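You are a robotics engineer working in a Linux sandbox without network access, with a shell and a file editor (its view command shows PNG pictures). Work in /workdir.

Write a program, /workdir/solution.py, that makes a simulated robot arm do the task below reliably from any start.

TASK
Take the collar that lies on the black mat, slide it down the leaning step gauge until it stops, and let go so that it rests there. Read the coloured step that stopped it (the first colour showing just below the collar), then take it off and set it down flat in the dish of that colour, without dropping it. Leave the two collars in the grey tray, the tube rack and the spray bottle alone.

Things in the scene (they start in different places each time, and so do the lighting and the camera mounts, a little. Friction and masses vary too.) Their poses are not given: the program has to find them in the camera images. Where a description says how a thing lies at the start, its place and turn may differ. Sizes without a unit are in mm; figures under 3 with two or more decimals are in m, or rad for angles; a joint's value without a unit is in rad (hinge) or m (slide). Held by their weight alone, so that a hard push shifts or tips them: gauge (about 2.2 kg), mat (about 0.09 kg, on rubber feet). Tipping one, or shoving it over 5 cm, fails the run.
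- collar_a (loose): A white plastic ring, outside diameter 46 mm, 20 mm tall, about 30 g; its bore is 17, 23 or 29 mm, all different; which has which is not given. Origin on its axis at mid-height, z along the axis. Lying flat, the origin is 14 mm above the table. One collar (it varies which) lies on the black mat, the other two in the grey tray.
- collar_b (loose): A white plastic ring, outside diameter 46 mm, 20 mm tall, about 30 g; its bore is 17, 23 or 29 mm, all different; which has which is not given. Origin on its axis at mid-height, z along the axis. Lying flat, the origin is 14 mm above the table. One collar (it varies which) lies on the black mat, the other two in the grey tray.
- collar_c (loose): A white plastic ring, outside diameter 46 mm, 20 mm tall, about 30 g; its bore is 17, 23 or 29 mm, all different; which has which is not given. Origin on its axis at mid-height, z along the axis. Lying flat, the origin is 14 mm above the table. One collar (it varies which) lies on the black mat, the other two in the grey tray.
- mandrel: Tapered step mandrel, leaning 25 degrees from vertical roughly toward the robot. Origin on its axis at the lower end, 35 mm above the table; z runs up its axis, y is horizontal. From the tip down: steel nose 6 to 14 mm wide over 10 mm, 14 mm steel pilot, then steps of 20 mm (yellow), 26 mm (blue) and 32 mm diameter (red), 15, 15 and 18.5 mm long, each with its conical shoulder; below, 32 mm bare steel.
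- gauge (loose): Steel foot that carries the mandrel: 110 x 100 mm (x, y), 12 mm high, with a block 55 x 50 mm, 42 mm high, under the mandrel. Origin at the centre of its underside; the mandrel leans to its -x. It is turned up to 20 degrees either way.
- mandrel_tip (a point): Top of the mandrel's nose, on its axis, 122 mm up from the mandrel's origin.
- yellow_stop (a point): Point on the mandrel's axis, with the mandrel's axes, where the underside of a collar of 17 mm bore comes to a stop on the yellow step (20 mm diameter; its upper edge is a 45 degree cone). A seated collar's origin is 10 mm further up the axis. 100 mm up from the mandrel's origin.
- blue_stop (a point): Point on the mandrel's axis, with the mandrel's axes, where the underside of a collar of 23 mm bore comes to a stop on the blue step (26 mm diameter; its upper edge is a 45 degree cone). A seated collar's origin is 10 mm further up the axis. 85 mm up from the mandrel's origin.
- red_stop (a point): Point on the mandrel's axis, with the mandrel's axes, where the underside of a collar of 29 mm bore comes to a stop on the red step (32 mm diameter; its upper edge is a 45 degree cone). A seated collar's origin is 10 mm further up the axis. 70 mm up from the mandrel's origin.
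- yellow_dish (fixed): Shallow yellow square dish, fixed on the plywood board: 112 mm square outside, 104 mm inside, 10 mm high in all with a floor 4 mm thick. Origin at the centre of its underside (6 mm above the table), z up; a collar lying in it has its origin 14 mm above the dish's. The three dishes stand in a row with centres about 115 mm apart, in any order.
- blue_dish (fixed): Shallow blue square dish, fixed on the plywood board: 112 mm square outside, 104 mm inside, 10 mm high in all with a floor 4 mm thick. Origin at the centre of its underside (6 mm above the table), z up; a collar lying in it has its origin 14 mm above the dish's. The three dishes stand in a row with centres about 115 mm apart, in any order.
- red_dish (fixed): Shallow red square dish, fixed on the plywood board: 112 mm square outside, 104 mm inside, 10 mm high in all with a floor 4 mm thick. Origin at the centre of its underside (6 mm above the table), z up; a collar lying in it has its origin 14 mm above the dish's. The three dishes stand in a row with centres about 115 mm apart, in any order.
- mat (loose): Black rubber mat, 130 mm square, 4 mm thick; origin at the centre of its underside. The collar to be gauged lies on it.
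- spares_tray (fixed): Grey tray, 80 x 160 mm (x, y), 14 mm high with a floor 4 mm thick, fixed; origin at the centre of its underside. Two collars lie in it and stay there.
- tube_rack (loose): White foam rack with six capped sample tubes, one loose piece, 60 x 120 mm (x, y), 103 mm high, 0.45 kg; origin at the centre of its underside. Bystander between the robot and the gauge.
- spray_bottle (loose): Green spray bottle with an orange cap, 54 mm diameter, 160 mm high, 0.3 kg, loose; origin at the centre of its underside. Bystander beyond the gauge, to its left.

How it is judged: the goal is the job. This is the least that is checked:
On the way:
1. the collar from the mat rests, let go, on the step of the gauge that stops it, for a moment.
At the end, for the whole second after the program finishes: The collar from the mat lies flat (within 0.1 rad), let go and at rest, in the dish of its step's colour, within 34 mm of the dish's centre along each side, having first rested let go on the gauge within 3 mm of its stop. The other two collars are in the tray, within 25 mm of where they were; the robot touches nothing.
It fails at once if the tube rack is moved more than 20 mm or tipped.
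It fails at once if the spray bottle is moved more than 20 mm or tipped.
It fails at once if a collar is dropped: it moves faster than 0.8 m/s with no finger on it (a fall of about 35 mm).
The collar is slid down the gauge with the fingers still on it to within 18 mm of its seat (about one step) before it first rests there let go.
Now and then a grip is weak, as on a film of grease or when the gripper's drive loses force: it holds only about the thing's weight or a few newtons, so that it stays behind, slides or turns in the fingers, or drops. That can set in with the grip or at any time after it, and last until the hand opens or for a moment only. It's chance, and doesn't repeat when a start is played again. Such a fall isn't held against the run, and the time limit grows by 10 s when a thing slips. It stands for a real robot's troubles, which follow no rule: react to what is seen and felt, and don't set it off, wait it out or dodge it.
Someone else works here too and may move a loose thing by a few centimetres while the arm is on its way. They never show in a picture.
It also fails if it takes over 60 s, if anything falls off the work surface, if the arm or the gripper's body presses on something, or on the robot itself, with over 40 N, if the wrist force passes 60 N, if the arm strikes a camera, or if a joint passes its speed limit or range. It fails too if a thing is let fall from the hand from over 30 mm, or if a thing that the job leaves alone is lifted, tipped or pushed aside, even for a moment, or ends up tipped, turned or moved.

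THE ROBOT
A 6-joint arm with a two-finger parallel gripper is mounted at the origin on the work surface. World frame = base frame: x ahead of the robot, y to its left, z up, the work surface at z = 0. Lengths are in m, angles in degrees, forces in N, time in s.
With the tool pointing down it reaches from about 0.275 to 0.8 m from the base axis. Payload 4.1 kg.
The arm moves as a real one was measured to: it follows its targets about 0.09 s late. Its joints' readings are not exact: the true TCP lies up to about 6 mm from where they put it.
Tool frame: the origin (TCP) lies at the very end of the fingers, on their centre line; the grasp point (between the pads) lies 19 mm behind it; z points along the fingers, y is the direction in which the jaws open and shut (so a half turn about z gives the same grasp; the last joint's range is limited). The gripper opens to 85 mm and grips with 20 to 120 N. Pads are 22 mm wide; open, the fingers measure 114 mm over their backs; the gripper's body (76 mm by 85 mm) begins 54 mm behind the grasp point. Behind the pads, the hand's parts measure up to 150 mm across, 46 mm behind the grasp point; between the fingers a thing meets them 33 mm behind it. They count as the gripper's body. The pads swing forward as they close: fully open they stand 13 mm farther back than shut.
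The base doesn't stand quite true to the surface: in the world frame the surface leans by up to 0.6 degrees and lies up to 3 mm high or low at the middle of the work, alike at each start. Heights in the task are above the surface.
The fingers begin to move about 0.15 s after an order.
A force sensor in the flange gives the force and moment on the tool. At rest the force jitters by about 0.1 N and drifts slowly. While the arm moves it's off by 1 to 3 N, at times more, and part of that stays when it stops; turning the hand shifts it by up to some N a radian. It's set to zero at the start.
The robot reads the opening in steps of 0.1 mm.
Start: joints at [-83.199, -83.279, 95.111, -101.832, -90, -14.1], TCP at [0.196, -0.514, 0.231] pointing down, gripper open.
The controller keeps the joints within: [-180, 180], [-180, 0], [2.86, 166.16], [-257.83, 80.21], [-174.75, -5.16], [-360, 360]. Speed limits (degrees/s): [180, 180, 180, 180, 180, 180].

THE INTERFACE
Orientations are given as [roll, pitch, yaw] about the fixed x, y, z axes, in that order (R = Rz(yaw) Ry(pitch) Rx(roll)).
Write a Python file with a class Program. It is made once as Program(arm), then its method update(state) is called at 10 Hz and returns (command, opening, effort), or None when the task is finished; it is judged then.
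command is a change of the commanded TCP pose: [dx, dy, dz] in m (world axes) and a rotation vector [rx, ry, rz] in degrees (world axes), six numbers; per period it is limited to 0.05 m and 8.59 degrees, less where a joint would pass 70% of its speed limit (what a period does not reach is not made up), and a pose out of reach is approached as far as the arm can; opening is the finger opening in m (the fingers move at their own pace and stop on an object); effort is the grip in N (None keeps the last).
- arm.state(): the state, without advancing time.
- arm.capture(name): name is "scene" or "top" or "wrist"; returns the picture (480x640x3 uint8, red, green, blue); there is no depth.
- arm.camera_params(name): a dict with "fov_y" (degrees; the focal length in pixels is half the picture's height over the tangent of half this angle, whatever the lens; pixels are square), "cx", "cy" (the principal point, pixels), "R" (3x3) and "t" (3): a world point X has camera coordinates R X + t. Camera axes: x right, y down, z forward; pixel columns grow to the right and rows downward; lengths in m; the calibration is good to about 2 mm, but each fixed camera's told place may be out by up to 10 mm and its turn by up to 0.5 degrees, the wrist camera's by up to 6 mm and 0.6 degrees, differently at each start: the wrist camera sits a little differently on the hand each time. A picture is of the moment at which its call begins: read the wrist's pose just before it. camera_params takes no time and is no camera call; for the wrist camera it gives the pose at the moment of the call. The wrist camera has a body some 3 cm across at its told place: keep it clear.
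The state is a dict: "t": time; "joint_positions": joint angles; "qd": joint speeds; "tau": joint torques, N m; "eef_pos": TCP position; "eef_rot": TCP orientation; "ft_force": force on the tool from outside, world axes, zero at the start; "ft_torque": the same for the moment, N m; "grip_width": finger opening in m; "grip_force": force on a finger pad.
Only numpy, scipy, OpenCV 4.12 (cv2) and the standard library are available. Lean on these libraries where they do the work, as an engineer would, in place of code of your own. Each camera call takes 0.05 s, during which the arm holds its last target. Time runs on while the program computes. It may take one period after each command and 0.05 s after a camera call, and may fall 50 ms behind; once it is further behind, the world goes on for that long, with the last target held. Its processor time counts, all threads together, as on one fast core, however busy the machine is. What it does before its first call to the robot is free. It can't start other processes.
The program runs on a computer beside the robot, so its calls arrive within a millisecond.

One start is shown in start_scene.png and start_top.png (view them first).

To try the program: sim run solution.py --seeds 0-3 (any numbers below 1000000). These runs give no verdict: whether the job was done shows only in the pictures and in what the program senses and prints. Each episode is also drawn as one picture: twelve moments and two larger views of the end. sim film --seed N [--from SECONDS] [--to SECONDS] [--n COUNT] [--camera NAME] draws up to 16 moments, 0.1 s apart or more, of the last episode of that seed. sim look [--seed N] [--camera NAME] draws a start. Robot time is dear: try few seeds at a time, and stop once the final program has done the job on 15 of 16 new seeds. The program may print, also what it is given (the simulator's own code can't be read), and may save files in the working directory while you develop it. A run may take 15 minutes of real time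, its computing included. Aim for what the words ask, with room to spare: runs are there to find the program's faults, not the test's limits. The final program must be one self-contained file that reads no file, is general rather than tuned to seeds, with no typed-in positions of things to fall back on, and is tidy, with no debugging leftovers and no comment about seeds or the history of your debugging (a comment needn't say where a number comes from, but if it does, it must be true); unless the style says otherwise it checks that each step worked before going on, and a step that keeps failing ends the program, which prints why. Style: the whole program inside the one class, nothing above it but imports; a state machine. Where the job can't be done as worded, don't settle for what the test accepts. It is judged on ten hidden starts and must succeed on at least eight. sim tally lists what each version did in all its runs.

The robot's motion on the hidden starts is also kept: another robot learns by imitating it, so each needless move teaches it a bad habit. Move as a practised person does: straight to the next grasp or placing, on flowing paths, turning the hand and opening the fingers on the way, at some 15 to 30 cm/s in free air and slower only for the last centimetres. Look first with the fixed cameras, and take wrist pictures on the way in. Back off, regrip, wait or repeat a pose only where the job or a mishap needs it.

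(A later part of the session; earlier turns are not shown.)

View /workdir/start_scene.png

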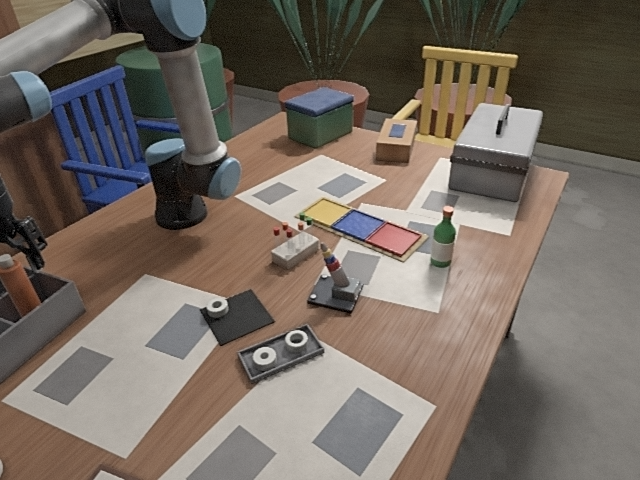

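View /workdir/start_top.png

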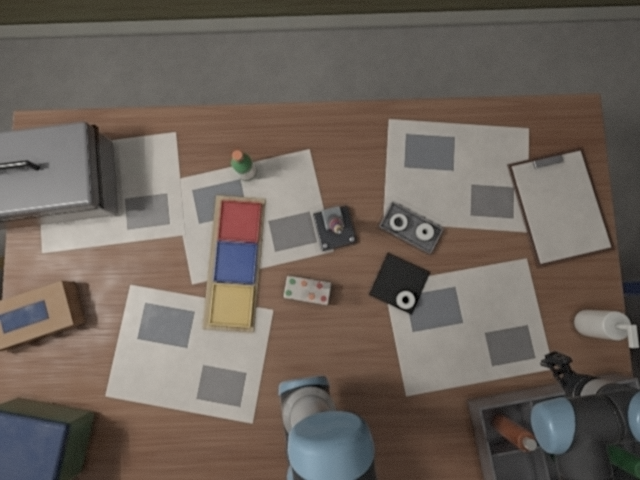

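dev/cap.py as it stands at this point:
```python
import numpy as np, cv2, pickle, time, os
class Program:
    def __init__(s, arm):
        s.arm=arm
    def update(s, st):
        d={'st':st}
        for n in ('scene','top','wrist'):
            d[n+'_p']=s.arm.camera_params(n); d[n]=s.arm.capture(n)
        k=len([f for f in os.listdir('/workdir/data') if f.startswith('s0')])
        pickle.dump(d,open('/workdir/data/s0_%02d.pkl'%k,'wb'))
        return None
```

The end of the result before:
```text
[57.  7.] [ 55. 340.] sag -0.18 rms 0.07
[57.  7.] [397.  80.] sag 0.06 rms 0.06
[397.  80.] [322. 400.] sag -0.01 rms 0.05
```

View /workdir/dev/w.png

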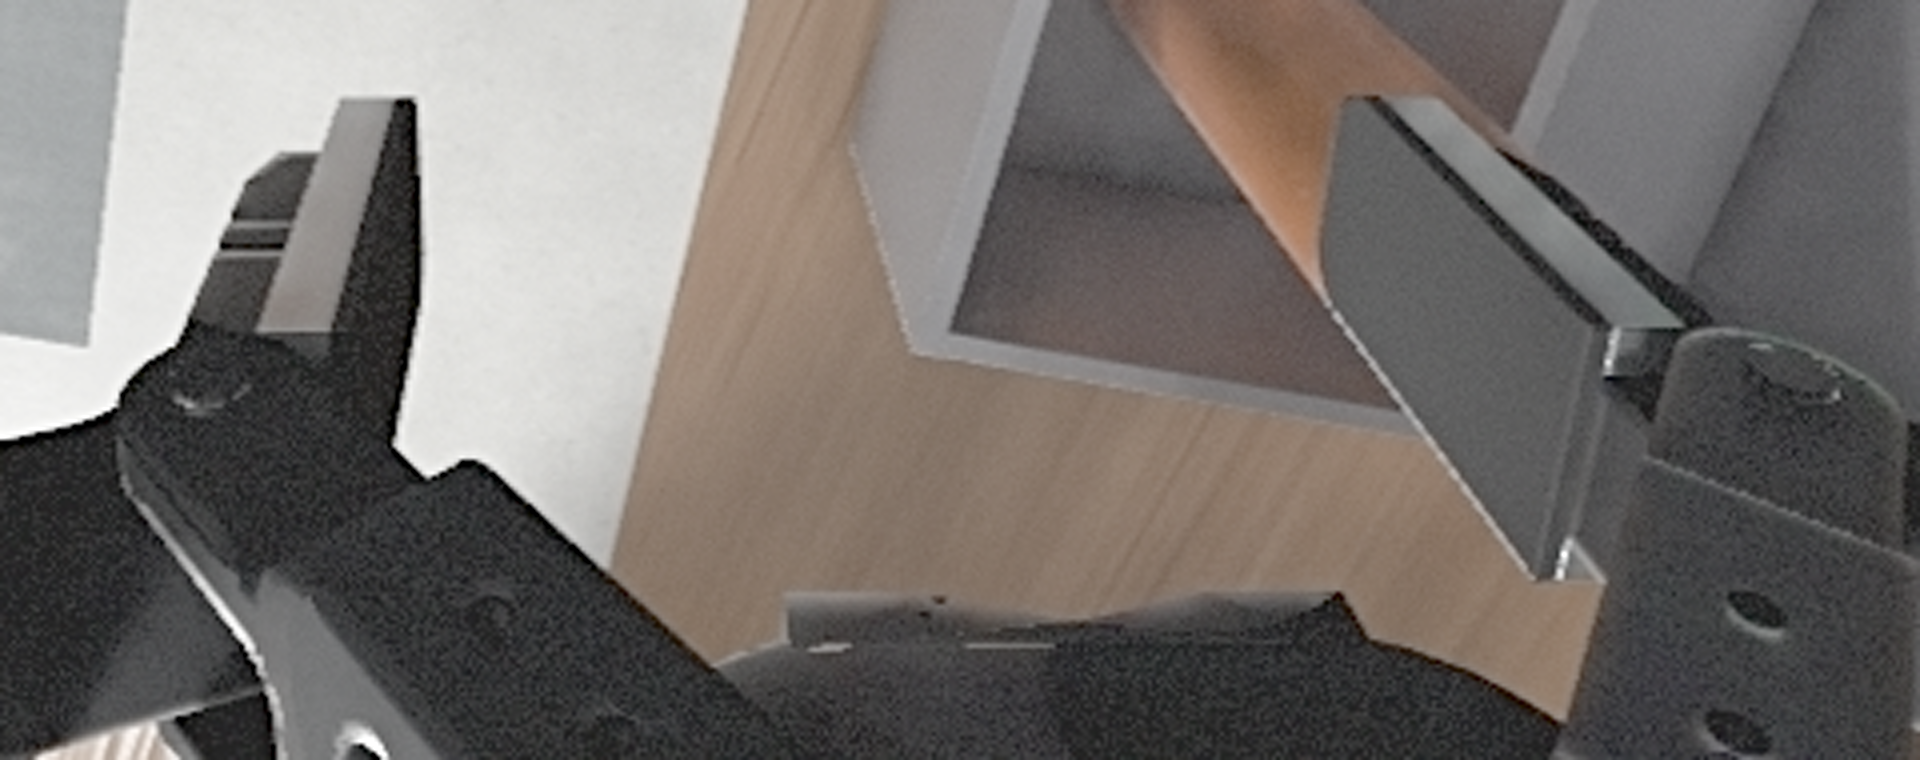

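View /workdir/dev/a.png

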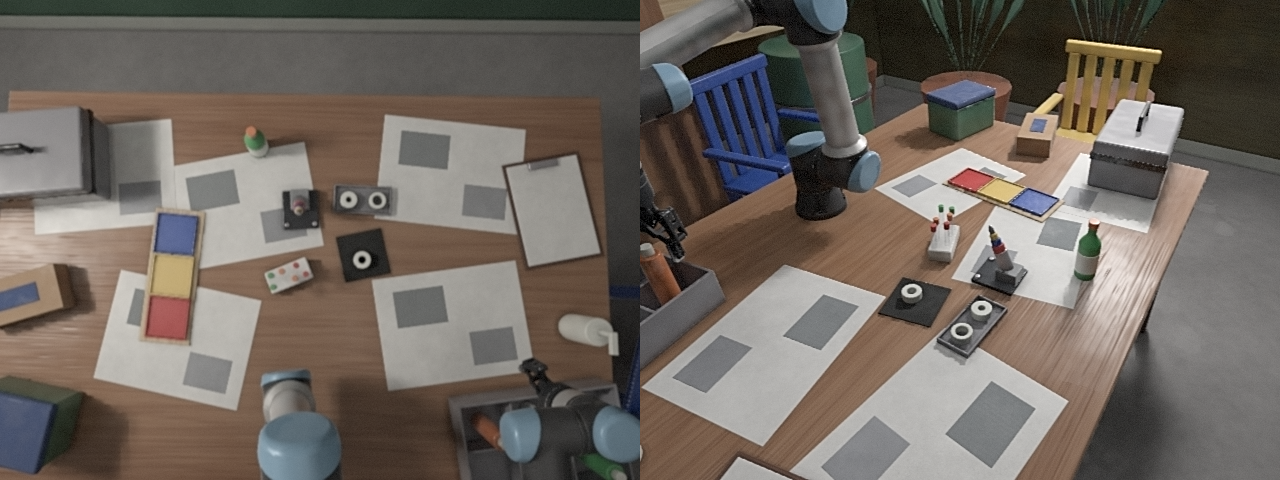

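```bash
cd /workdir; cat > dev/coarse.py <<'E'
import pickle,cv2,numpy as np,glob,time
np.set_printoptions(precision=3,suppress=True)
def view(img,p):
    f=240/np.tan(np.radians(p['fov_y']/2)); K=np.array([[f,0,p['cx']],[0,f,p['cy']],[0,0,1]])
    return dict(img=img,P=K@np.c_[p['R'],p['t']],C=-p['R'].T@p['t'])
def plan(v,lo,hi,z,step):
    M=np.array([[step,0,lo[0]],[0,step,lo[1]],[0,0,z],[0,0,1]])
    n=np.round((np.array(hi)-lo)/step).astype(int)
    return cv2.warpPerspective(v['img'],v['P']@M,tuple(n),flags=cv2.INTER_LINEAR|cv2.WARP_INVERSE_MAP).astype('f4')
def ann(a,b,step):
    n=int(b/step)+1; r=np.hypot(*np.mgrid[-n:n+1,-n:n+1])*step; k=((r>=a)&(r<=b)).astype('f4'); return k/k.sum()
lo=np.array([.2,-.55]);hi=np.array([.9,.5])
def collar(v):
    s=.002; g=plan(v,lo,hi,.024,s).min(2)
    F=lambda a,b,g=g:cv2.filter2D(g,-1,ann(a,b,s))
    sc=F(.015,.021)-np.maximum(F(.027,.033),F(0,.006))
    out=[]
    sur=F(.028,.05)
    for i in range(4):
        _,m,_,p=cv2.minMaxLoc(sc); out.append((*(lo+s*np.array(p)),m,F(.028,.036)[p[1],p[0]])); cv2.circle(sc,p,20,0,-1)
    return np.array(out)
def chroma(im):
    r,g,b=im[...,0],im[...,1],im[...,2]; t=r+g+b+30
    return dict(yellow=(np.minimum(r,g)-b-np.abs(r-g)*.5)/t,blue=(b-np.maximum(r,g))/t,red=(r-g-np.abs(g-b))/t)
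def gauge(v):
    s=.003;best=[]
    for yaw in (-20,0,20):
        a=np.array([-.4226*np.cos(np.radians(yaw)),-.4226*np.sin(np.radians(yaw)),.9063])
        m=[]
        for c,h in(('yellow',.093),('blue',.078),('red',.062)):
            o=a*(h-.085); m.append(cv2.blur(chroma(plan(v,lo+o[:2],hi+o[:2],.035+.9063*h+.005,s))[c],(3,3)))
        sc=np.min(m,0);_,mx,_,p=cv2.minMaxLoc(sc);cv2.circle(sc,p,15,0,-1);best.append((mx,*(lo+s*np.array(p)),yaw,sc.max()))
    return np.array(max(best))
def dishes(v):
    s=.004;c=chroma(plan(v,lo,hi,.012,s));o={}
    for k in c:
        sc=cv2.blur(np.clip(c[k],0,.15),(26,26));_,mx,_,p=cv2.minMaxLoc(sc);o[k]=np.r_[lo+s*np.array(p),mx]
    return o
if __name__=='__main__':
  for f in sorted(glob.glob('data/s0_*.pkl')):
    d=pickle.load(open(f,'rb'));T=view(d['top'],d['top_p']);S=view(d['scene'],d['scene_p'])
    t=time.time();print(f,collar(T).tolist().__repr__()[:0],collar(T).ravel(),'\n',gauge(S),dishes(T),time.time()-t)
E
python3 dev/coarse.py
```

```text
data/s0_00.pkl  [  0.37   -0.272 131.099  26.22    0.502  -0.37   88.764  65.399   0.534
  -0.304  86.01   67.109   0.42    0.034  43.264 103.215] 
 [0.071 0.551 0.011 0.    0.008] {'yellow': array([0.316, 0.294, 0.099]), 'blue': array([0.436, 0.298, 0.129]), 'red': array([0.548, 0.294, 0.15 ])} 0.15668654441833496
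data/s0_01.pkl  [  0.352  -0.342 111.328  24.346   0.556  -0.2    90.282  71.576   0.566
  -0.118  89.801  71.73    0.446  -0.026  41.258 103.558] 
 [0.096 0.542 0.071 0.    0.007] {'yellow': array([0.324, 0.338, 0.112]), 'blue': array([0.552, 0.338, 0.146]), 'red': array([0.44 , 0.338, 0.15 ])} 0.14121532440185547
data/s0_02.pkl  [  0.474  -0.178 138.07   28.472   0.64   -0.138  95.855  67.465   0.638
  -0.218  78.663  80.131   0.452  -0.002  40.495 107.063] 
 [ 0.088  0.599 -0.013  0.     0.007] {'yellow': array([0.424, 0.35 , 0.075]), 'blue': array([0.54 , 0.342, 0.109]), 'red': array([0.308, 0.354, 0.15 ])} 0.13608717918395996
data/s0_03.pkl  [  0.468  -0.304 135.299  28.952   0.642  -0.216 100.745  69.376   0.648
  -0.294  93.332  74.475   0.394  -0.012  44.81  100.177] 
 [  0.103   0.635   0.125 -20.      0.002] {'yellow': array([0.556, 0.338, 0.081]), 'blue': array([0.328, 0.366, 0.146]), 'red': array([0.44 , 0.346, 0.149])} 0.1415567398071289
data/s0_04.pkl  [  0.352  -0.428 100.265  36.861   0.592  -0.394  89.559  60.657   0.584
  -0.326  88.038  63.235   0.448   0.042  39.266  93.808] 
 [ 0.104  0.605 -0.085  0.     0.009] {'yellow': array([0.456, 0.338, 0.082]), 'blue': array([0.34 , 0.35 , 0.121]), 'red': array([0.572, 0.322, 0.148])} 0.13660240173339844
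data/s0_05.pkl  [  0.482  -0.176 135.333  26.677   0.63   -0.156  91.451  60.54    0.628
  -0.232  88.042  68.455   0.444   0.054  38.352 103.192] 
 [  0.075   0.647   0.008 -20.      0.004] {'yellow': array([0.612, 0.246, 0.087]), 'blue': array([0.38 , 0.266, 0.128]), 'red': array([0.492, 0.258, 0.149])} 0.14553403854370117
data/s0_06.pkl  [  0.412  -0.196 135.804  28.72    0.566  -0.25  100.596  72.528   0.542
  -0.318  96.603  71.298   0.45    0.038  36.838 108.687] 
 [  0.075   0.668   0.017 -20.      0.002] {'yellow': array([0.552, 0.226, 0.092]), 'blue': array([0.44 , 0.218, 0.144]), 'red': array([0.668, 0.234, 0.15 ])} 0.13904523849487305
data/s0_07.pkl  [  0.428  -0.282 122.86   39.505   0.534  -0.208  85.391  76.056   0.558
  -0.282  76.705  78.202   0.426   0.01   43.898  95.742] 
 [ 0.063  0.548 -0.07   0.     0.012] {'yellow': array([0.576, 0.242, 0.094]), 'blue': array([0.344, 0.242, 0.117]), 'red': array([0.46 , 0.238, 0.15 ])} 0.14516806602478027
data/s0_08.pkl  [  0.398  -0.288 132.438  29.912   0.55   -0.32   82.96   75.202   0.514
  -0.392  80.251  76.664   0.414   0.012  39.238  89.169] 
 [0.043 0.593 0.059 0.    0.005] {'yellow': array([0.636, 0.282, 0.103]), 'blue': array([0.516, 0.282, 0.129]), 'red': array([0.404, 0.29 , 0.15 ])} 0.14244961738586426
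data/s0_09.pkl  [  0.558  -0.288 112.313  30.881   0.664  -0.236  81.215  66.396   0.66
  -0.164  78.101  69.828   0.436  -0.022  44.561  92.937] 
 [  0.083   0.665  -0.01  -20.      0.012] {'yellow': array([0.388, 0.35 , 0.083]), 'blue': array([0.504, 0.354, 0.105]), 'red': array([0.62 , 0.374, 0.146])} 0.1469130516052246
data/s0_10.pkl  [  0.414  -0.274 134.224  27.008   0.576  -0.306  90.806  68.765   0.548
  -0.374  89.699  67.336   0.384  -0.018  48.074 106.422] 
 [ 0.128  0.548 -0.112  0.     0.016] {'yellow': array([0.368, 0.238, 0.112]), 'blue': array([0.484, 0.226, 0.139]), 'red': array([0.6  , 0.218, 0.149])} 0.13928890228271484
data/s0_11.pkl  [  0.502  -0.13  128.359  37.634   0.69   -0.094  87.618  79.932   0.694
  -0.166  81.664  77.742   0.358   0.018  31.427  92.043] 
 [0.056 0.62  0.065 0.    0.013] {'yellow': array([0.464, 0.378, 0.096]), 'blue': array([0.58 , 0.386, 0.101]), 'red': array([0.348, 0.37 , 0.142])} 0.15074610710144043
```

```bash
cd /workdir; (sed '/^if __name__/,$d' dev/coarse.py; cat <<'E'
import os
from scipy.spatial.transform import Rotation as Ro
class Program:
    def __init__(s,arm): s.arm=arm; s.g=s.run(); s.log=[]; s.pics=[]
    def update(s,st):
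        s.st=st
        try: c=next(s.g)
        except StopIteration:
            k=len([f for f in os.listdir('/workdir/data') if f.startswith('e1')])
            pickle.dump((s.log,s.pics,s.info),open('/workdir/data/e1_%02d.pkl'%k,'wb')); return None
        s.log.append((st,s.p.copy(),s.R.as_rotvec())); return c
    def pic(s,tag):
        st=s.arm.state();p=s.arm.camera_params('wrist');s.pics.append((tag,st,p,s.arm.capture('wrist')))
    def go(s,p,yaw,tilt,T,tag,w=.085,every=3):
        R=Ro.from_euler('xyz',[180,tilt,yaw],degrees=True);p0=s.p.copy();R0=s.R;rv=(R*R0.inv()).as_rotvec();n=int(T*10)
        for i in range(1,n+6):
            u=min(i/n,1);u=u*u*(3-2*u)
            if i%every==0:s.pic(tag)
            q=p0+u*(p-p0);Q=Ro.from_rotvec(rv*u)*R0
            c=np.r_[q-s.p,(Q*s.R.inv()).as_rotvec(degrees=True)];s.p=q;s.R=Q
            yield c,w,30
    def run(s):
        a=s.arm;s.p=s.st['eef_pos'].copy();s.R=Ro.from_euler('xyz',s.st['eef_rot'],degrees=True)
        T=view(a.capture('top'),a.camera_params('top'));S=view(a.capture('scene'),a.camera_params('scene'));s.pic('start')
        c=collar(T)[0];g=gauge(S);d=dishes(T);s.info=(c,g,d,T,S)
        yield from s.go(np.r_[c[:2],.05],-30,25,2,'collar')
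        yield from s.go(np.r_[c[:2],.2],-10,10,1,'up',.046)
        yield from s.go(np.r_[g[1]-.03,g[2],.19],0,0,1.8,'gauge',.046)
        yield from s.go(np.r_[d['blue'][:2],.2],40,25,2,'dish',.046)
        yield from s.go(np.r_[d['blue'][:2],.12],40,25,1,'dish',.06)
E
) > dev/e1.py; sim run dev/e1.py --seeds 0-2; cat > dev/show.py <<'E'
import pickle,cv2,numpy as np,sys
log,pics,info=pickle.load(open(sys.argv[1],'rb'))[:3]
idx=eval(sys.argv[2]) if len(sys.argv)>2 else np.linspace(0,len(pics)-1,12).astype(int)
ims=[]
for i in idx:
    im=pics[i][3][:,:,::-1].copy();cv2.putText(im,f"{i} {pics[i][0]} {pics[i][1]['t']:.2f}",(5,20),0,.6,(0,255,0),2);ims.append(im)
while len(ims)%3:ims.append(ims[0]*0)
cv2.imwrite('dev/w.png',np.vstack([np.hstack(ims[i:i+3]) for i in range(0,len(ims),3)]))
print([(i,p[0]) for i,p in enumerate(pics)])
E
python3 dev/show.py data/e1_00.pkl "[3,5,8,13,15,16,17,20,24,26,28,33]"; python3 -c "
import pickle,numpy as np
np.set_printoptions(precision=4,suppress=True,linewidth=150)
log=pickle.load(open('data/e1_00.pkl','rb'))[0]
for st,p,r in log[:66]:print('%.2f'%st['t'],p,st['eef_pos'],st['ft_force'].round(1),st['grip_width'],st['qd'].round(0))"
```

View /workdir/dev/w.png

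```text
seed 0: ran (13.4 s)
  peaks (forces smoothed over 0.04 s; joint_speed as a share of its limit): {'wrist_N': 2.67, 'joint_speed': 0.17}
seed 1: ran (13.4 s)
  peaks (forces smoothed over 0.04 s; joint_speed as a share of its limit): {'wrist_N': 3.39, 'joint_speed': 0.24}
seed 2: ran (13.4 s)
  peaks (forces smoothed over 0.04 s; joint_speed as a share of its limit): {'wrist_N': 3.67, 'joint_speed': 0.24}
seed 0 drawn, picture: /workdir/pics/film_15_0.png
seed 1 drawn, picture: /workdir/pics/film_15_1.png
seed 2 drawn, picture: /workdir/pics/film_15_2.png
3 run
[(0, 'start'), (1, 'collar'), (2, 'collar'), (3, 'collar'), (4, 'collar'), (5, 'collar'), (6, 'collar'), (7, 'collar'), (8, 'collar'), (9, 'up'), (10, 'up'), (11, 'up'), (12, 'up'), (13, 'up'), (14, 'gauge'), (15, 'gauge'), (16, 'gauge'), (17, 'gauge'), (18, 'gauge'), (19, 'gauge'), (20, 'gauge'), (21, 'dish'), (22, 'dish'), (23, 'dish'), (24, 'dish'), (25, 'dish'), (26, 'dish'), (27, 'dish'), (28, 'dish'), (29, 'dish'), (30, 'dish'), (31, 'dish'), (32, 'dish'), (33, 'dish')]
0.00 [ 0.1975 -0.512   0.23  ] [ 0.1962 -0.5138  0.2313] [0. 0. 0.] 0.085408 [ 0. -0. -0. -0. -0. -0.]
0.25 [ 0.2011 -0.507   0.2262] [ 0.1966 -0.5133  0.231 ] [-0.3 -0.4 -0.1] 0.085408 [ 1. -0.  1. -0. -1. -1.]
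0.35 [ 0.2068 -0.4991  0.2203] [ 0.1983 -0.5108  0.229 ] [-0.7  0.3  0.8] 0.085 [ 5. -0.  4. -0. -2. -2.]
0.50 [ 0.2143 -0.4886  0.2124] [ 0.2026 -0.5049  0.2247] [-0.9 -0.7  0.5] 0.085 [ 7. -1.  6. -0. -4. -2.]
0.60 [ 0.2234 -0.476   0.203 ] [ 0.2083 -0.497   0.2187] [-1.3 -0.6  0.1] 0.085 [12. -0.  9. -0. -5. -3.]
0.70 [ 0.2337 -0.4616  0.1921] [ 0.2162 -0.4862  0.2105] [-1.9 -0.2  0.3] 0.085 [15.  0. 11. -0. -7. -4.]
0.85 [ 0.2452 -0.4457  0.1802] [ 0.2262 -0.4724  0.2002] [-1.2 -1.7  1.4] 0.085 [15.  1.  9. -0. -6. -3.]
0.95 [ 0.2574 -0.4287  0.1675] [ 0.2361 -0.4586  0.1898] [-1.9 -1.2  0. ] 0.085 [20.  3. 12. -0. -7. -3.]
1.05 [ 0.2701 -0.411   0.1542] [ 0.2476 -0.4426  0.1778] [-1.5  0.   0.5] 0.085 [23.  4. 12. -0. -8. -3.]
1.20 [ 0.2831 -0.3929  0.1406] [ 0.2609 -0.4242  0.164 ] [-1.4  0.1  0.9] 0.085 [20.  5.  8. -0. -6. -2.]
1.30 [ 0.2961 -0.3748  0.1271] [ 0.2727 -0.4078  0.1517] [-3.3 -0.3  0.7] 0.085 [25.  8.  9.  0. -7. -1.]
1.40 [ 0.3088 -0.3571  0.1138] [ 0.2857 -0.3898  0.1382] [-2.   1.8  0.2] 0.085 [26. 10.  8.  0. -6. -1.]
1.55 [ 0.321  -0.3401  0.1011] [ 0.2996 -0.3704  0.1237] [-3.4 -0.5  1.9] 0.085 [21. 10.  4.  0. -4. -0.]
1.65 [ 0.3325 -0.3242  0.0892] [ 0.3112 -0.3542  0.1115] [-1.8  0.9  1.6] 0.085 [26. 13.  4.  1. -4. -0.]
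1.75 [ 0.3428 -0.3098  0.0783] [ 0.3232 -0.3375  0.099 ] [-2.5  0.9  0.2] 0.085 [25. 14.  2.  1. -3. -0.]
1.90 [ 0.3519 -0.2971  0.0689] [ 0.3353 -0.3206  0.0864] [-3.  -1.4  2.1] 0.085 [18. 11. -0.  1. -2. -0.]
2.00 [ 0.3594 -0.2867  0.061 ] [ 0.3445 -0.3077  0.0767] [-3.2 -0.4  1.3] 0.085 [20. 13. -1.  1. -1. -0.]
2.10 [ 0.3651 -0.2788  0.0551] [ 0.3532 -0.2956  0.0676] [-3.5 -0.3  1.7] 0.085 [17. 12. -2.  2. -1. -1.]
2.25 [ 0.3687 -0.2738  0.0513] [ 0.361  -0.2847  0.0595] [-3.8 -0.9  2.6] 0.085 [10.  7. -2.  1. -0. -0.]
2.35 [ 0.37  -0.272  0.05 ] [ 0.3656 -0.2781  0.0546] [-2.9 -0.8  0.9] 0.085 [ 9.  7. -2.  1. -0. -0.]
2.45 [ 0.37  -0.272  0.05 ] [ 0.3687 -0.2737  0.0513] [-3.4  0.3  1.3] 0.085 [ 4.  3. -1.  0. -0. -0.]
2.60 [ 0.37  -0.272  0.05 ] [ 0.37  -0.272  0.05 ] [-3.2 -0.7  1.7] 0.085 [0. 0. 0. 0. 0. 0.]
2.70 [ 0.37  -0.272  0.05 ] [ 0.37  -0.272  0.05 ] [-3.  -0.6  1.5] 0.085 [-0. -0.  0.  0. -0.  0.]
2.80 [ 0.37  -0.272  0.05 ] [ 0.37  -0.272  0.05 ] [-2.9 -0.8  1.6] 0.085 [-0.  0. -0.  0. -0.  0.]
2.95 [ 0.37  -0.272  0.05 ] [ 0.37  -0.272  0.05 ] [-3.2 -0.7  1.5] 0.085 [-0.  0. -0.  0.  0.  0.]
3.05 [ 0.37   -0.272   0.0542] [ 0.37  -0.272  0.05 ] [-3.  -0.8  1.5] 0.085 [ 0.  0.  0. -0.  0.  0.]
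3.15 [ 0.37   -0.272   0.0656] [ 0.37   -0.272   0.0511] [-3.  -1.1  0.5] 0.085 [ 0. -4.  1.  0. -0. -4.]
3.25 [ 0.37   -0.272   0.0824] [ 0.3699 -0.2719  0.0569] [-3.1 -1.   1.2] 0.079424 [  0. -13.   2.   1.  -1. -13.]
3.40 [ 0.37   -0.272   0.1028] [ 0.3699 -0.2719  0.07  ] [-4.3 -1.   0.4] 0.058616 [  0. -18.   2.   2.  -0. -18.]
3.50 [ 0.37  -0.272  0.125] [ 0.37   -0.272   0.0864] [-3.1  0.  -0.1] 0.046239999999999996 [  0. -26.   2.   3.   0. -27.]
3.60 [ 0.37   -0.272   0.1472] [ 0.3701 -0.2721  0.107 ] [-4.8 -1.  -0.8] 0.045968 [ -0. -29.   1.   4.   1. -31.]
3.75 [ 0.37   -0.272   0.1676] [ 0.37   -0.272   0.1308] [-4.2 -0.8 -1.6] 0.045968 [ -1. -22.  -1.   4.   2. -27.]
3.85 [ 0.37   -0.272   0.1844] [ 0.3701 -0.2721  0.1507] [-3.9 -1.5  1.2] 0.045968 [ -2. -25.  -2.   5.   3. -30.]
3.95 [ 0.37   -0.272   0.1958] [ 0.3702 -0.2721  0.1703] [-4.8 -0.7  0.5] 0.045968 [ -2. -21.  -3.   5.   4. -27.]
4.10 [ 0.37  -0.272  0.2  ] [ 0.37   -0.272   0.1873] [-4.5 -1.8 -0.4] 0.045968 [ -2. -10.  -2.   3.   2. -15.]
4.20 [ 0.37  -0.272  0.2  ] [ 0.3701 -0.2721  0.196 ] [-4.6 -1.4  1.4] 0.045968 [-1. -7. -2.  2.  1. -9.]
4.30 [ 0.37  -0.272  0.2  ] [ 0.3701 -0.2721  0.1997] [-4.4 -1.5  0.5] 0.045968 [-0. -1. -0.  1.  0. -2.]
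4.45 [ 0.37  -0.272  0.2  ] [ 0.37  -0.272  0.2  ] [-4.8 -1.4 -0.5] 0.045968 [ 0.  0.  0. -0. -0. -0.]
4.55 [ 0.37  -0.272  0.2  ] [ 0.37  -0.272  0.2  ] [-4.8 -1.4 -0.2] 0.045968 [-0. -0. -0.  0.  0.  0.]
4.65 [ 0.37  -0.272  0.2  ] [ 0.37  -0.272  0.2  ] [-4.7 -1.3 -0.4] 0.045968 [ 0. -0. -0.  0. -0. -0.]
4.80 [ 0.3713 -0.2695  0.1999] [ 0.37  -0.272  0.2  ] [-4.7 -1.4 -0.5] 0.045968 [-0. -0. -0. -0. -0.  0.]
4.90 [ 0.3752 -0.2623  0.1997] [ 0.3704 -0.2713  0.2   ] [-4.9 -1.8 -0.2] 0.045968 [ 2. -0.  1. -0.  1.  1.]
5.00 [ 0.3812 -0.251   0.1993] [ 0.3723 -0.2677  0.1998] [-5.2 -2.4  0.2] 0.045968 [ 7. -2.  2. -1.  2.  4.]
5.15 [ 0.3891 -0.2363  0.1987] [ 0.3769 -0.2593  0.1995] [-6.9 -3.  -0.1] 0.045968 [10. -3.  4. -2.  3.  7.]
5.25 [ 0.3985 -0.2186  0.1981] [ 0.3829 -0.248   0.1991] [-5.4 -4.   0.7] 0.045968 [16. -4.  5. -3.  5. 11.]
5.35 [ 0.4091 -0.1986  0.1974] [ 0.3911 -0.2329  0.1986] [-5.  -1.8  1.7] 0.045968 [20. -4.  5. -4.  6. 14.]
5.50 [ 0.4207 -0.1769  0.1966] [ 0.4015 -0.2134  0.1979] [-6.3 -3.6  0.1] 0.045968 [20. -2.  4. -5.  5. 14.]
5.60 [ 0.433  -0.154   0.1958] [ 0.4116 -0.1946  0.1972] [-5.7 -1.7  1. ] 0.045968 [26. -2.  4. -7.  6. 18.]
5.70 [ 0.4455 -0.1305  0.195 ] [ 0.4233 -0.1728  0.1965] [-5.1 -2.4  0.6] 0.045968 [29. -1.  3. -8.  6. 20.]
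5.85 [ 0.458  -0.107   0.1942] [ 0.4365 -0.148   0.1956] [-5.4 -3.5 -0.1] 0.045968 [24.  2.  0. -7.  5. 18.]
5.95 [ 0.4703 -0.0841  0.1934] [ 0.4481 -0.1264  0.1949] [-3.8 -2.2  0.8] 0.045968 [30.  3. -1. -9.  5. 21.]
6.05 [ 0.4819 -0.0624  0.1926] [ 0.4605 -0.1032  0.194 ] [-5.4 -2.   0.4] 0.045968 [ 30.   5.  -2. -10.   5.  21.]
6.20 [ 0.4925 -0.0424  0.1919] [ 0.4734 -0.0786  0.1932] [-5.7 -3.6  0.5] 0.045968 [23.  6. -3. -8.  3. 17.]
6.30 [ 0.5019 -0.0247  0.1913] [ 0.4839 -0.059   0.1925] [-6.5 -3.   0.2] 0.045968 [26.  7. -5. -9.  3. 18.]
6.40 [ 0.5098 -0.01    0.1907] [ 0.4942 -0.0396  0.1918] [-5.7 -2.2 -0.6] 0.045968 [23.  8. -6. -8.  2. 17.]
6.55 [0.5158 0.0013 0.1903] [ 0.504  -0.021   0.1911] [-6.9 -3.7 -0.3] 0.045968 [15.  6. -5. -6.  1. 11.]
6.65 [0.5197 0.0085 0.1901] [ 0.5108 -0.0083  0.1907] [-4.6 -2.3 -0.4] 0.045968 [15.  6. -5. -6.  1. 10.]
6.75 [0.521 0.011 0.19 ] [0.5163 0.0021 0.1903] [-5.4 -2.   0.2] 0.045968 [10.  5. -4. -4.  1.  7.]
6.90 [0.521 0.011 0.19 ] [0.5199 0.0091 0.1901] [-6.  -2.3  0.9] 0.045968 [ 3.  2. -1. -1.  0.  2.]
7.00 [0.521 0.011 0.19 ] [0.5209 0.0108 0.19  ] [-5.8 -1.7 -0.2] 0.045968 [ 1.  0. -0. -0.  0.  1.]
7.10 [0.521 0.011 0.19 ] [0.521 0.011 0.19 ] [-5.8 -2.  -0.3] 0.045968 [ 0. -0.  0. -0. -0.  0.]
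7.25 [0.521 0.011 0.19 ] [0.521 0.011 0.19 ] [-5.9 -2.3 -0.5] 0.045968 [ 0.  0.  0. -0.  0. -0.]
7.35 [0.521 0.011 0.19 ] [0.521 0.011 0.19 ] [-5.6 -1.9 -0.1] 0.045968 [ 0. -0. -0. -0. -0. -0.]
7.45 [0.5204 0.0131 0.1901] [0.521 0.011 0.19 ] [-5.6 -2.3 -0.2] 0.045968 [ 0. -0. -0.  0.  0.  0.]
7.55 [0.5186 0.019  0.1903] [0.5208 0.0116 0.19  ] [-5.4 -2.  -0.1] 0.045968 [ 2.  0. -1.  2. -1.  0.]
7.65 [0.5158 0.0284 0.1906] [0.5199 0.0145 0.1901] [-5.4 -2.9 -0.3] 0.045968 [ 6.  1. -2.  5. -2. -0.]
```

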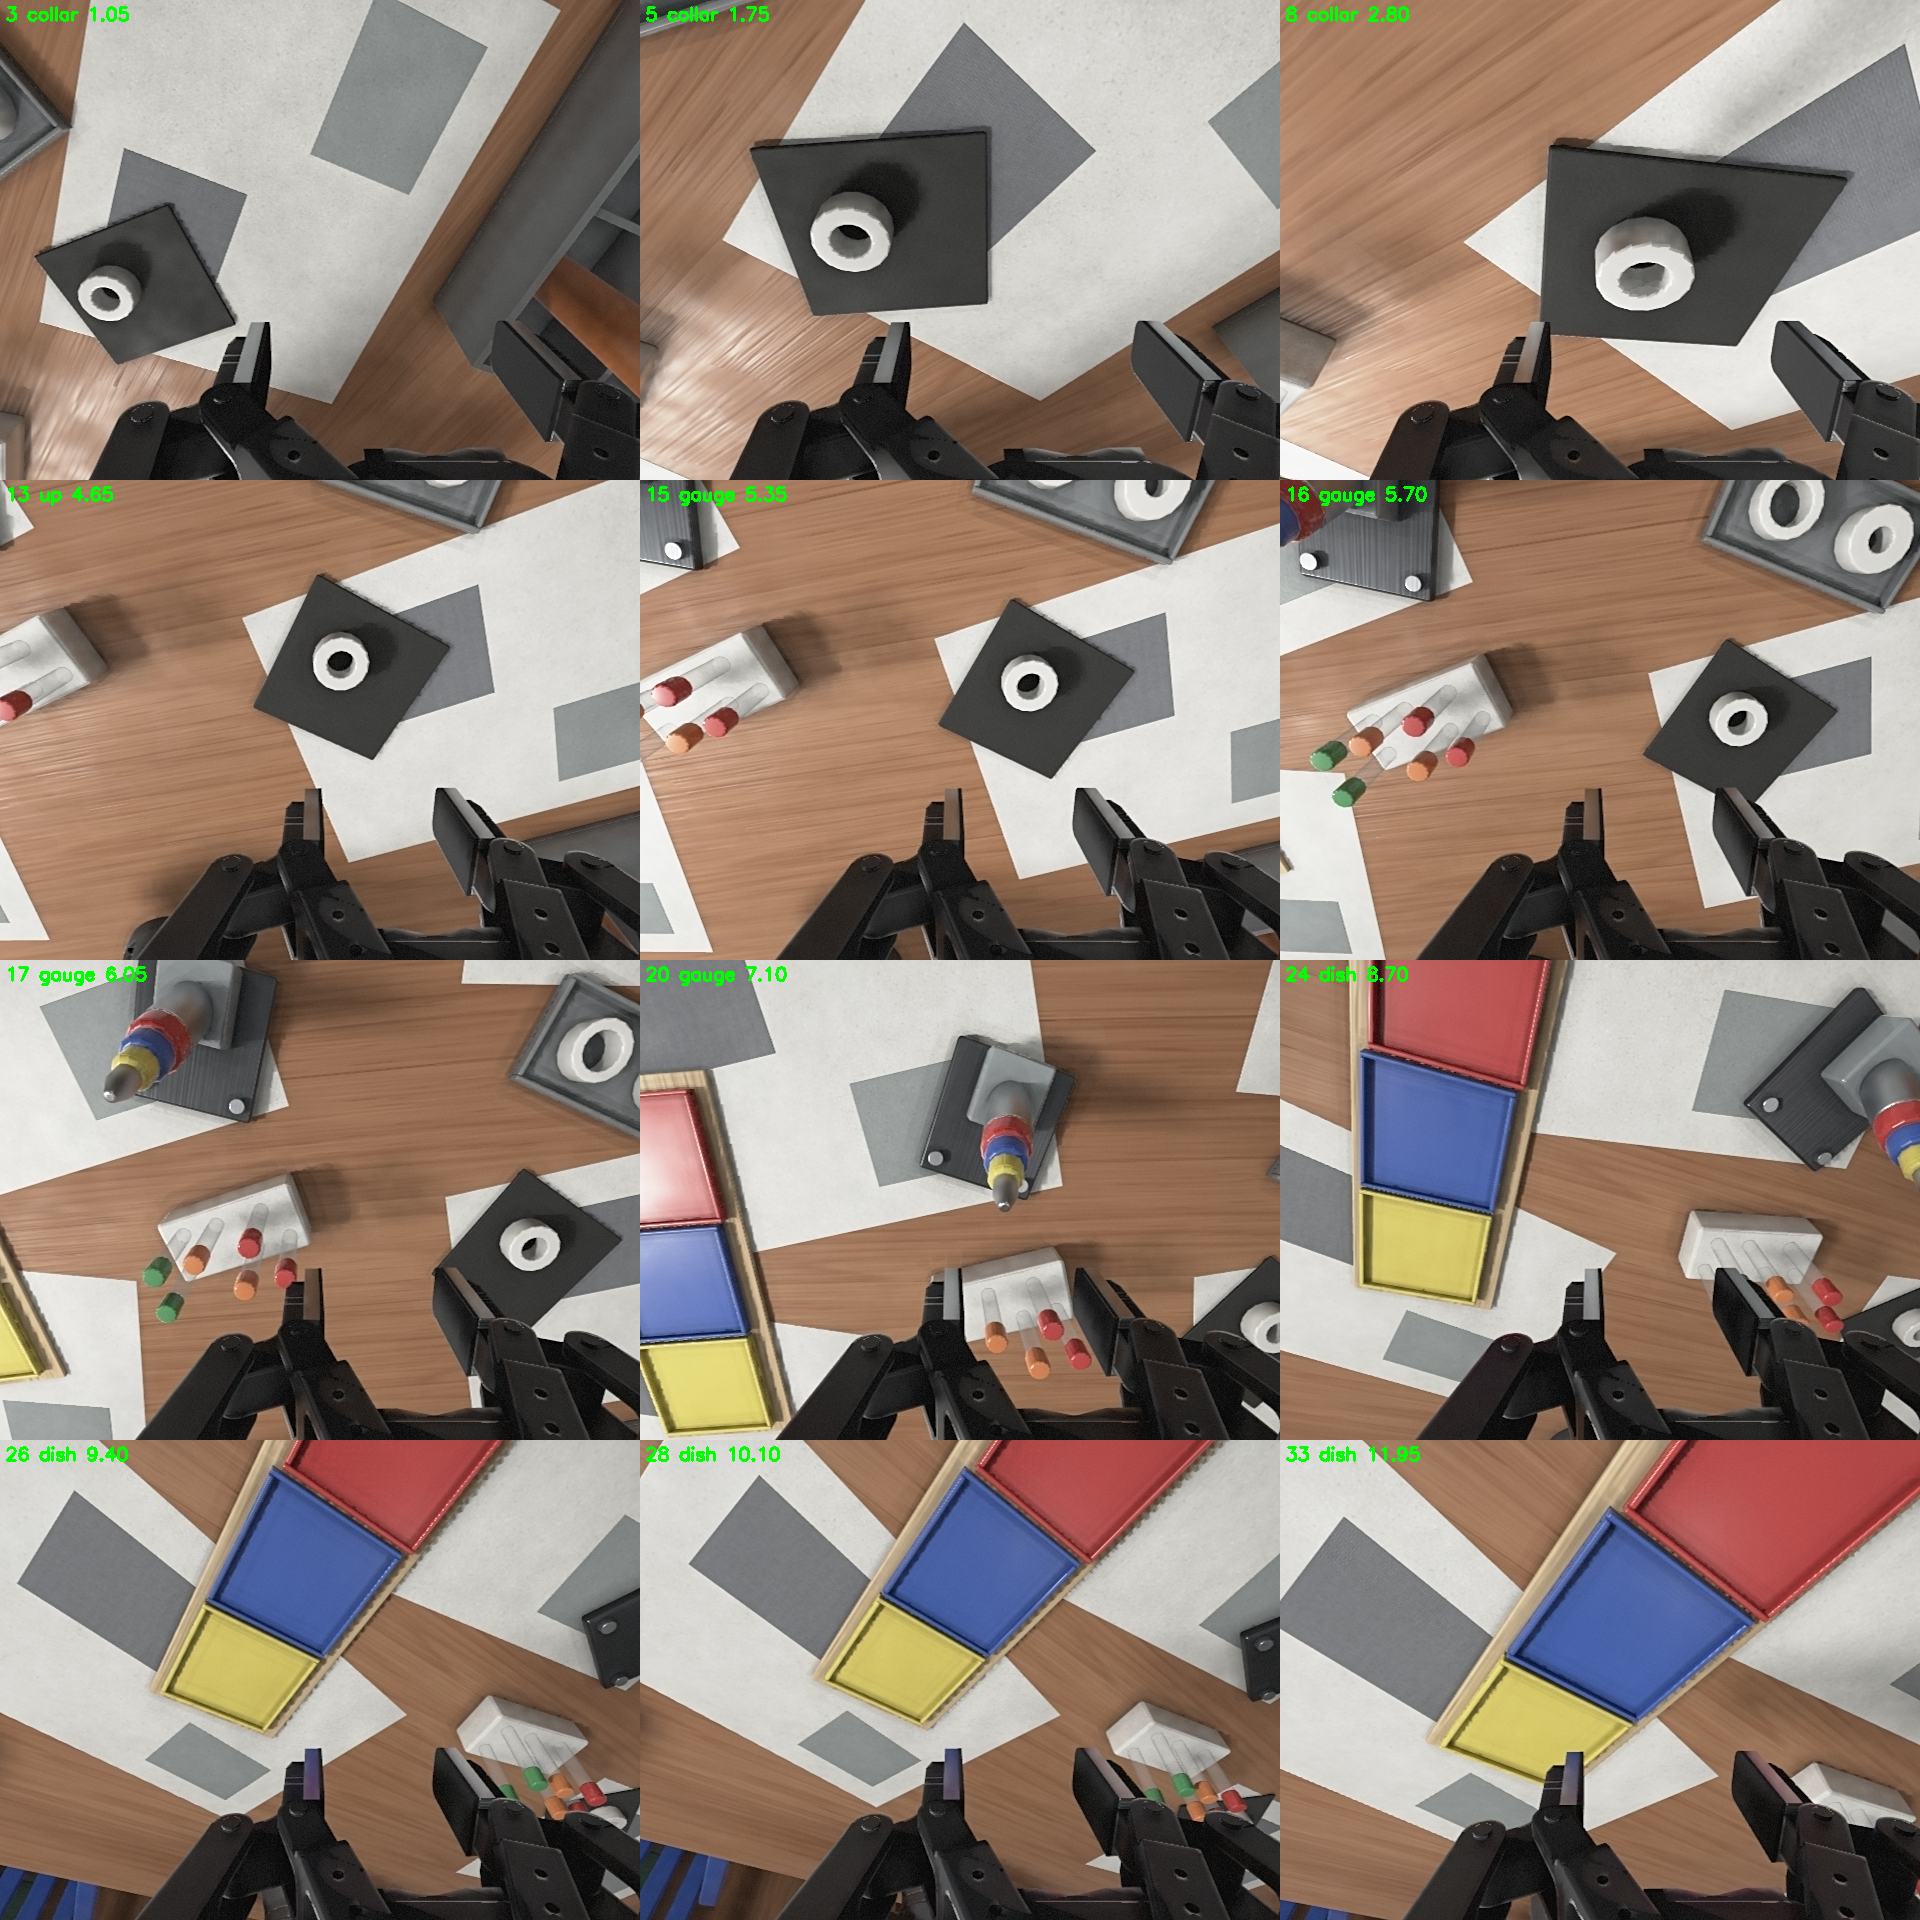

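```bash
cd /workdir; python3 -c "
import pickle,cv2,numpy as np
o=[];c=[]
for k in range(3):
    pics=pickle.load(open('data/e1_%02d.pkl'%k,'rb'))[1]
    o.append(cv2.resize(pics[20][3][30:290,260:480,::-1],None,fx=3,fy=3,interpolation=cv2.INTER_CUBIC))
    c.append(cv2.resize(pics[8][3][180:340,260:480,::-1],None,fx=3,fy=3,interpolation=cv2.INTER_CUBIC))
cv2.imwrite('dev/w.png',np.vstack([np.hstack(o),np.hstack(c)]))"
```

View /workdir/dev/w.png

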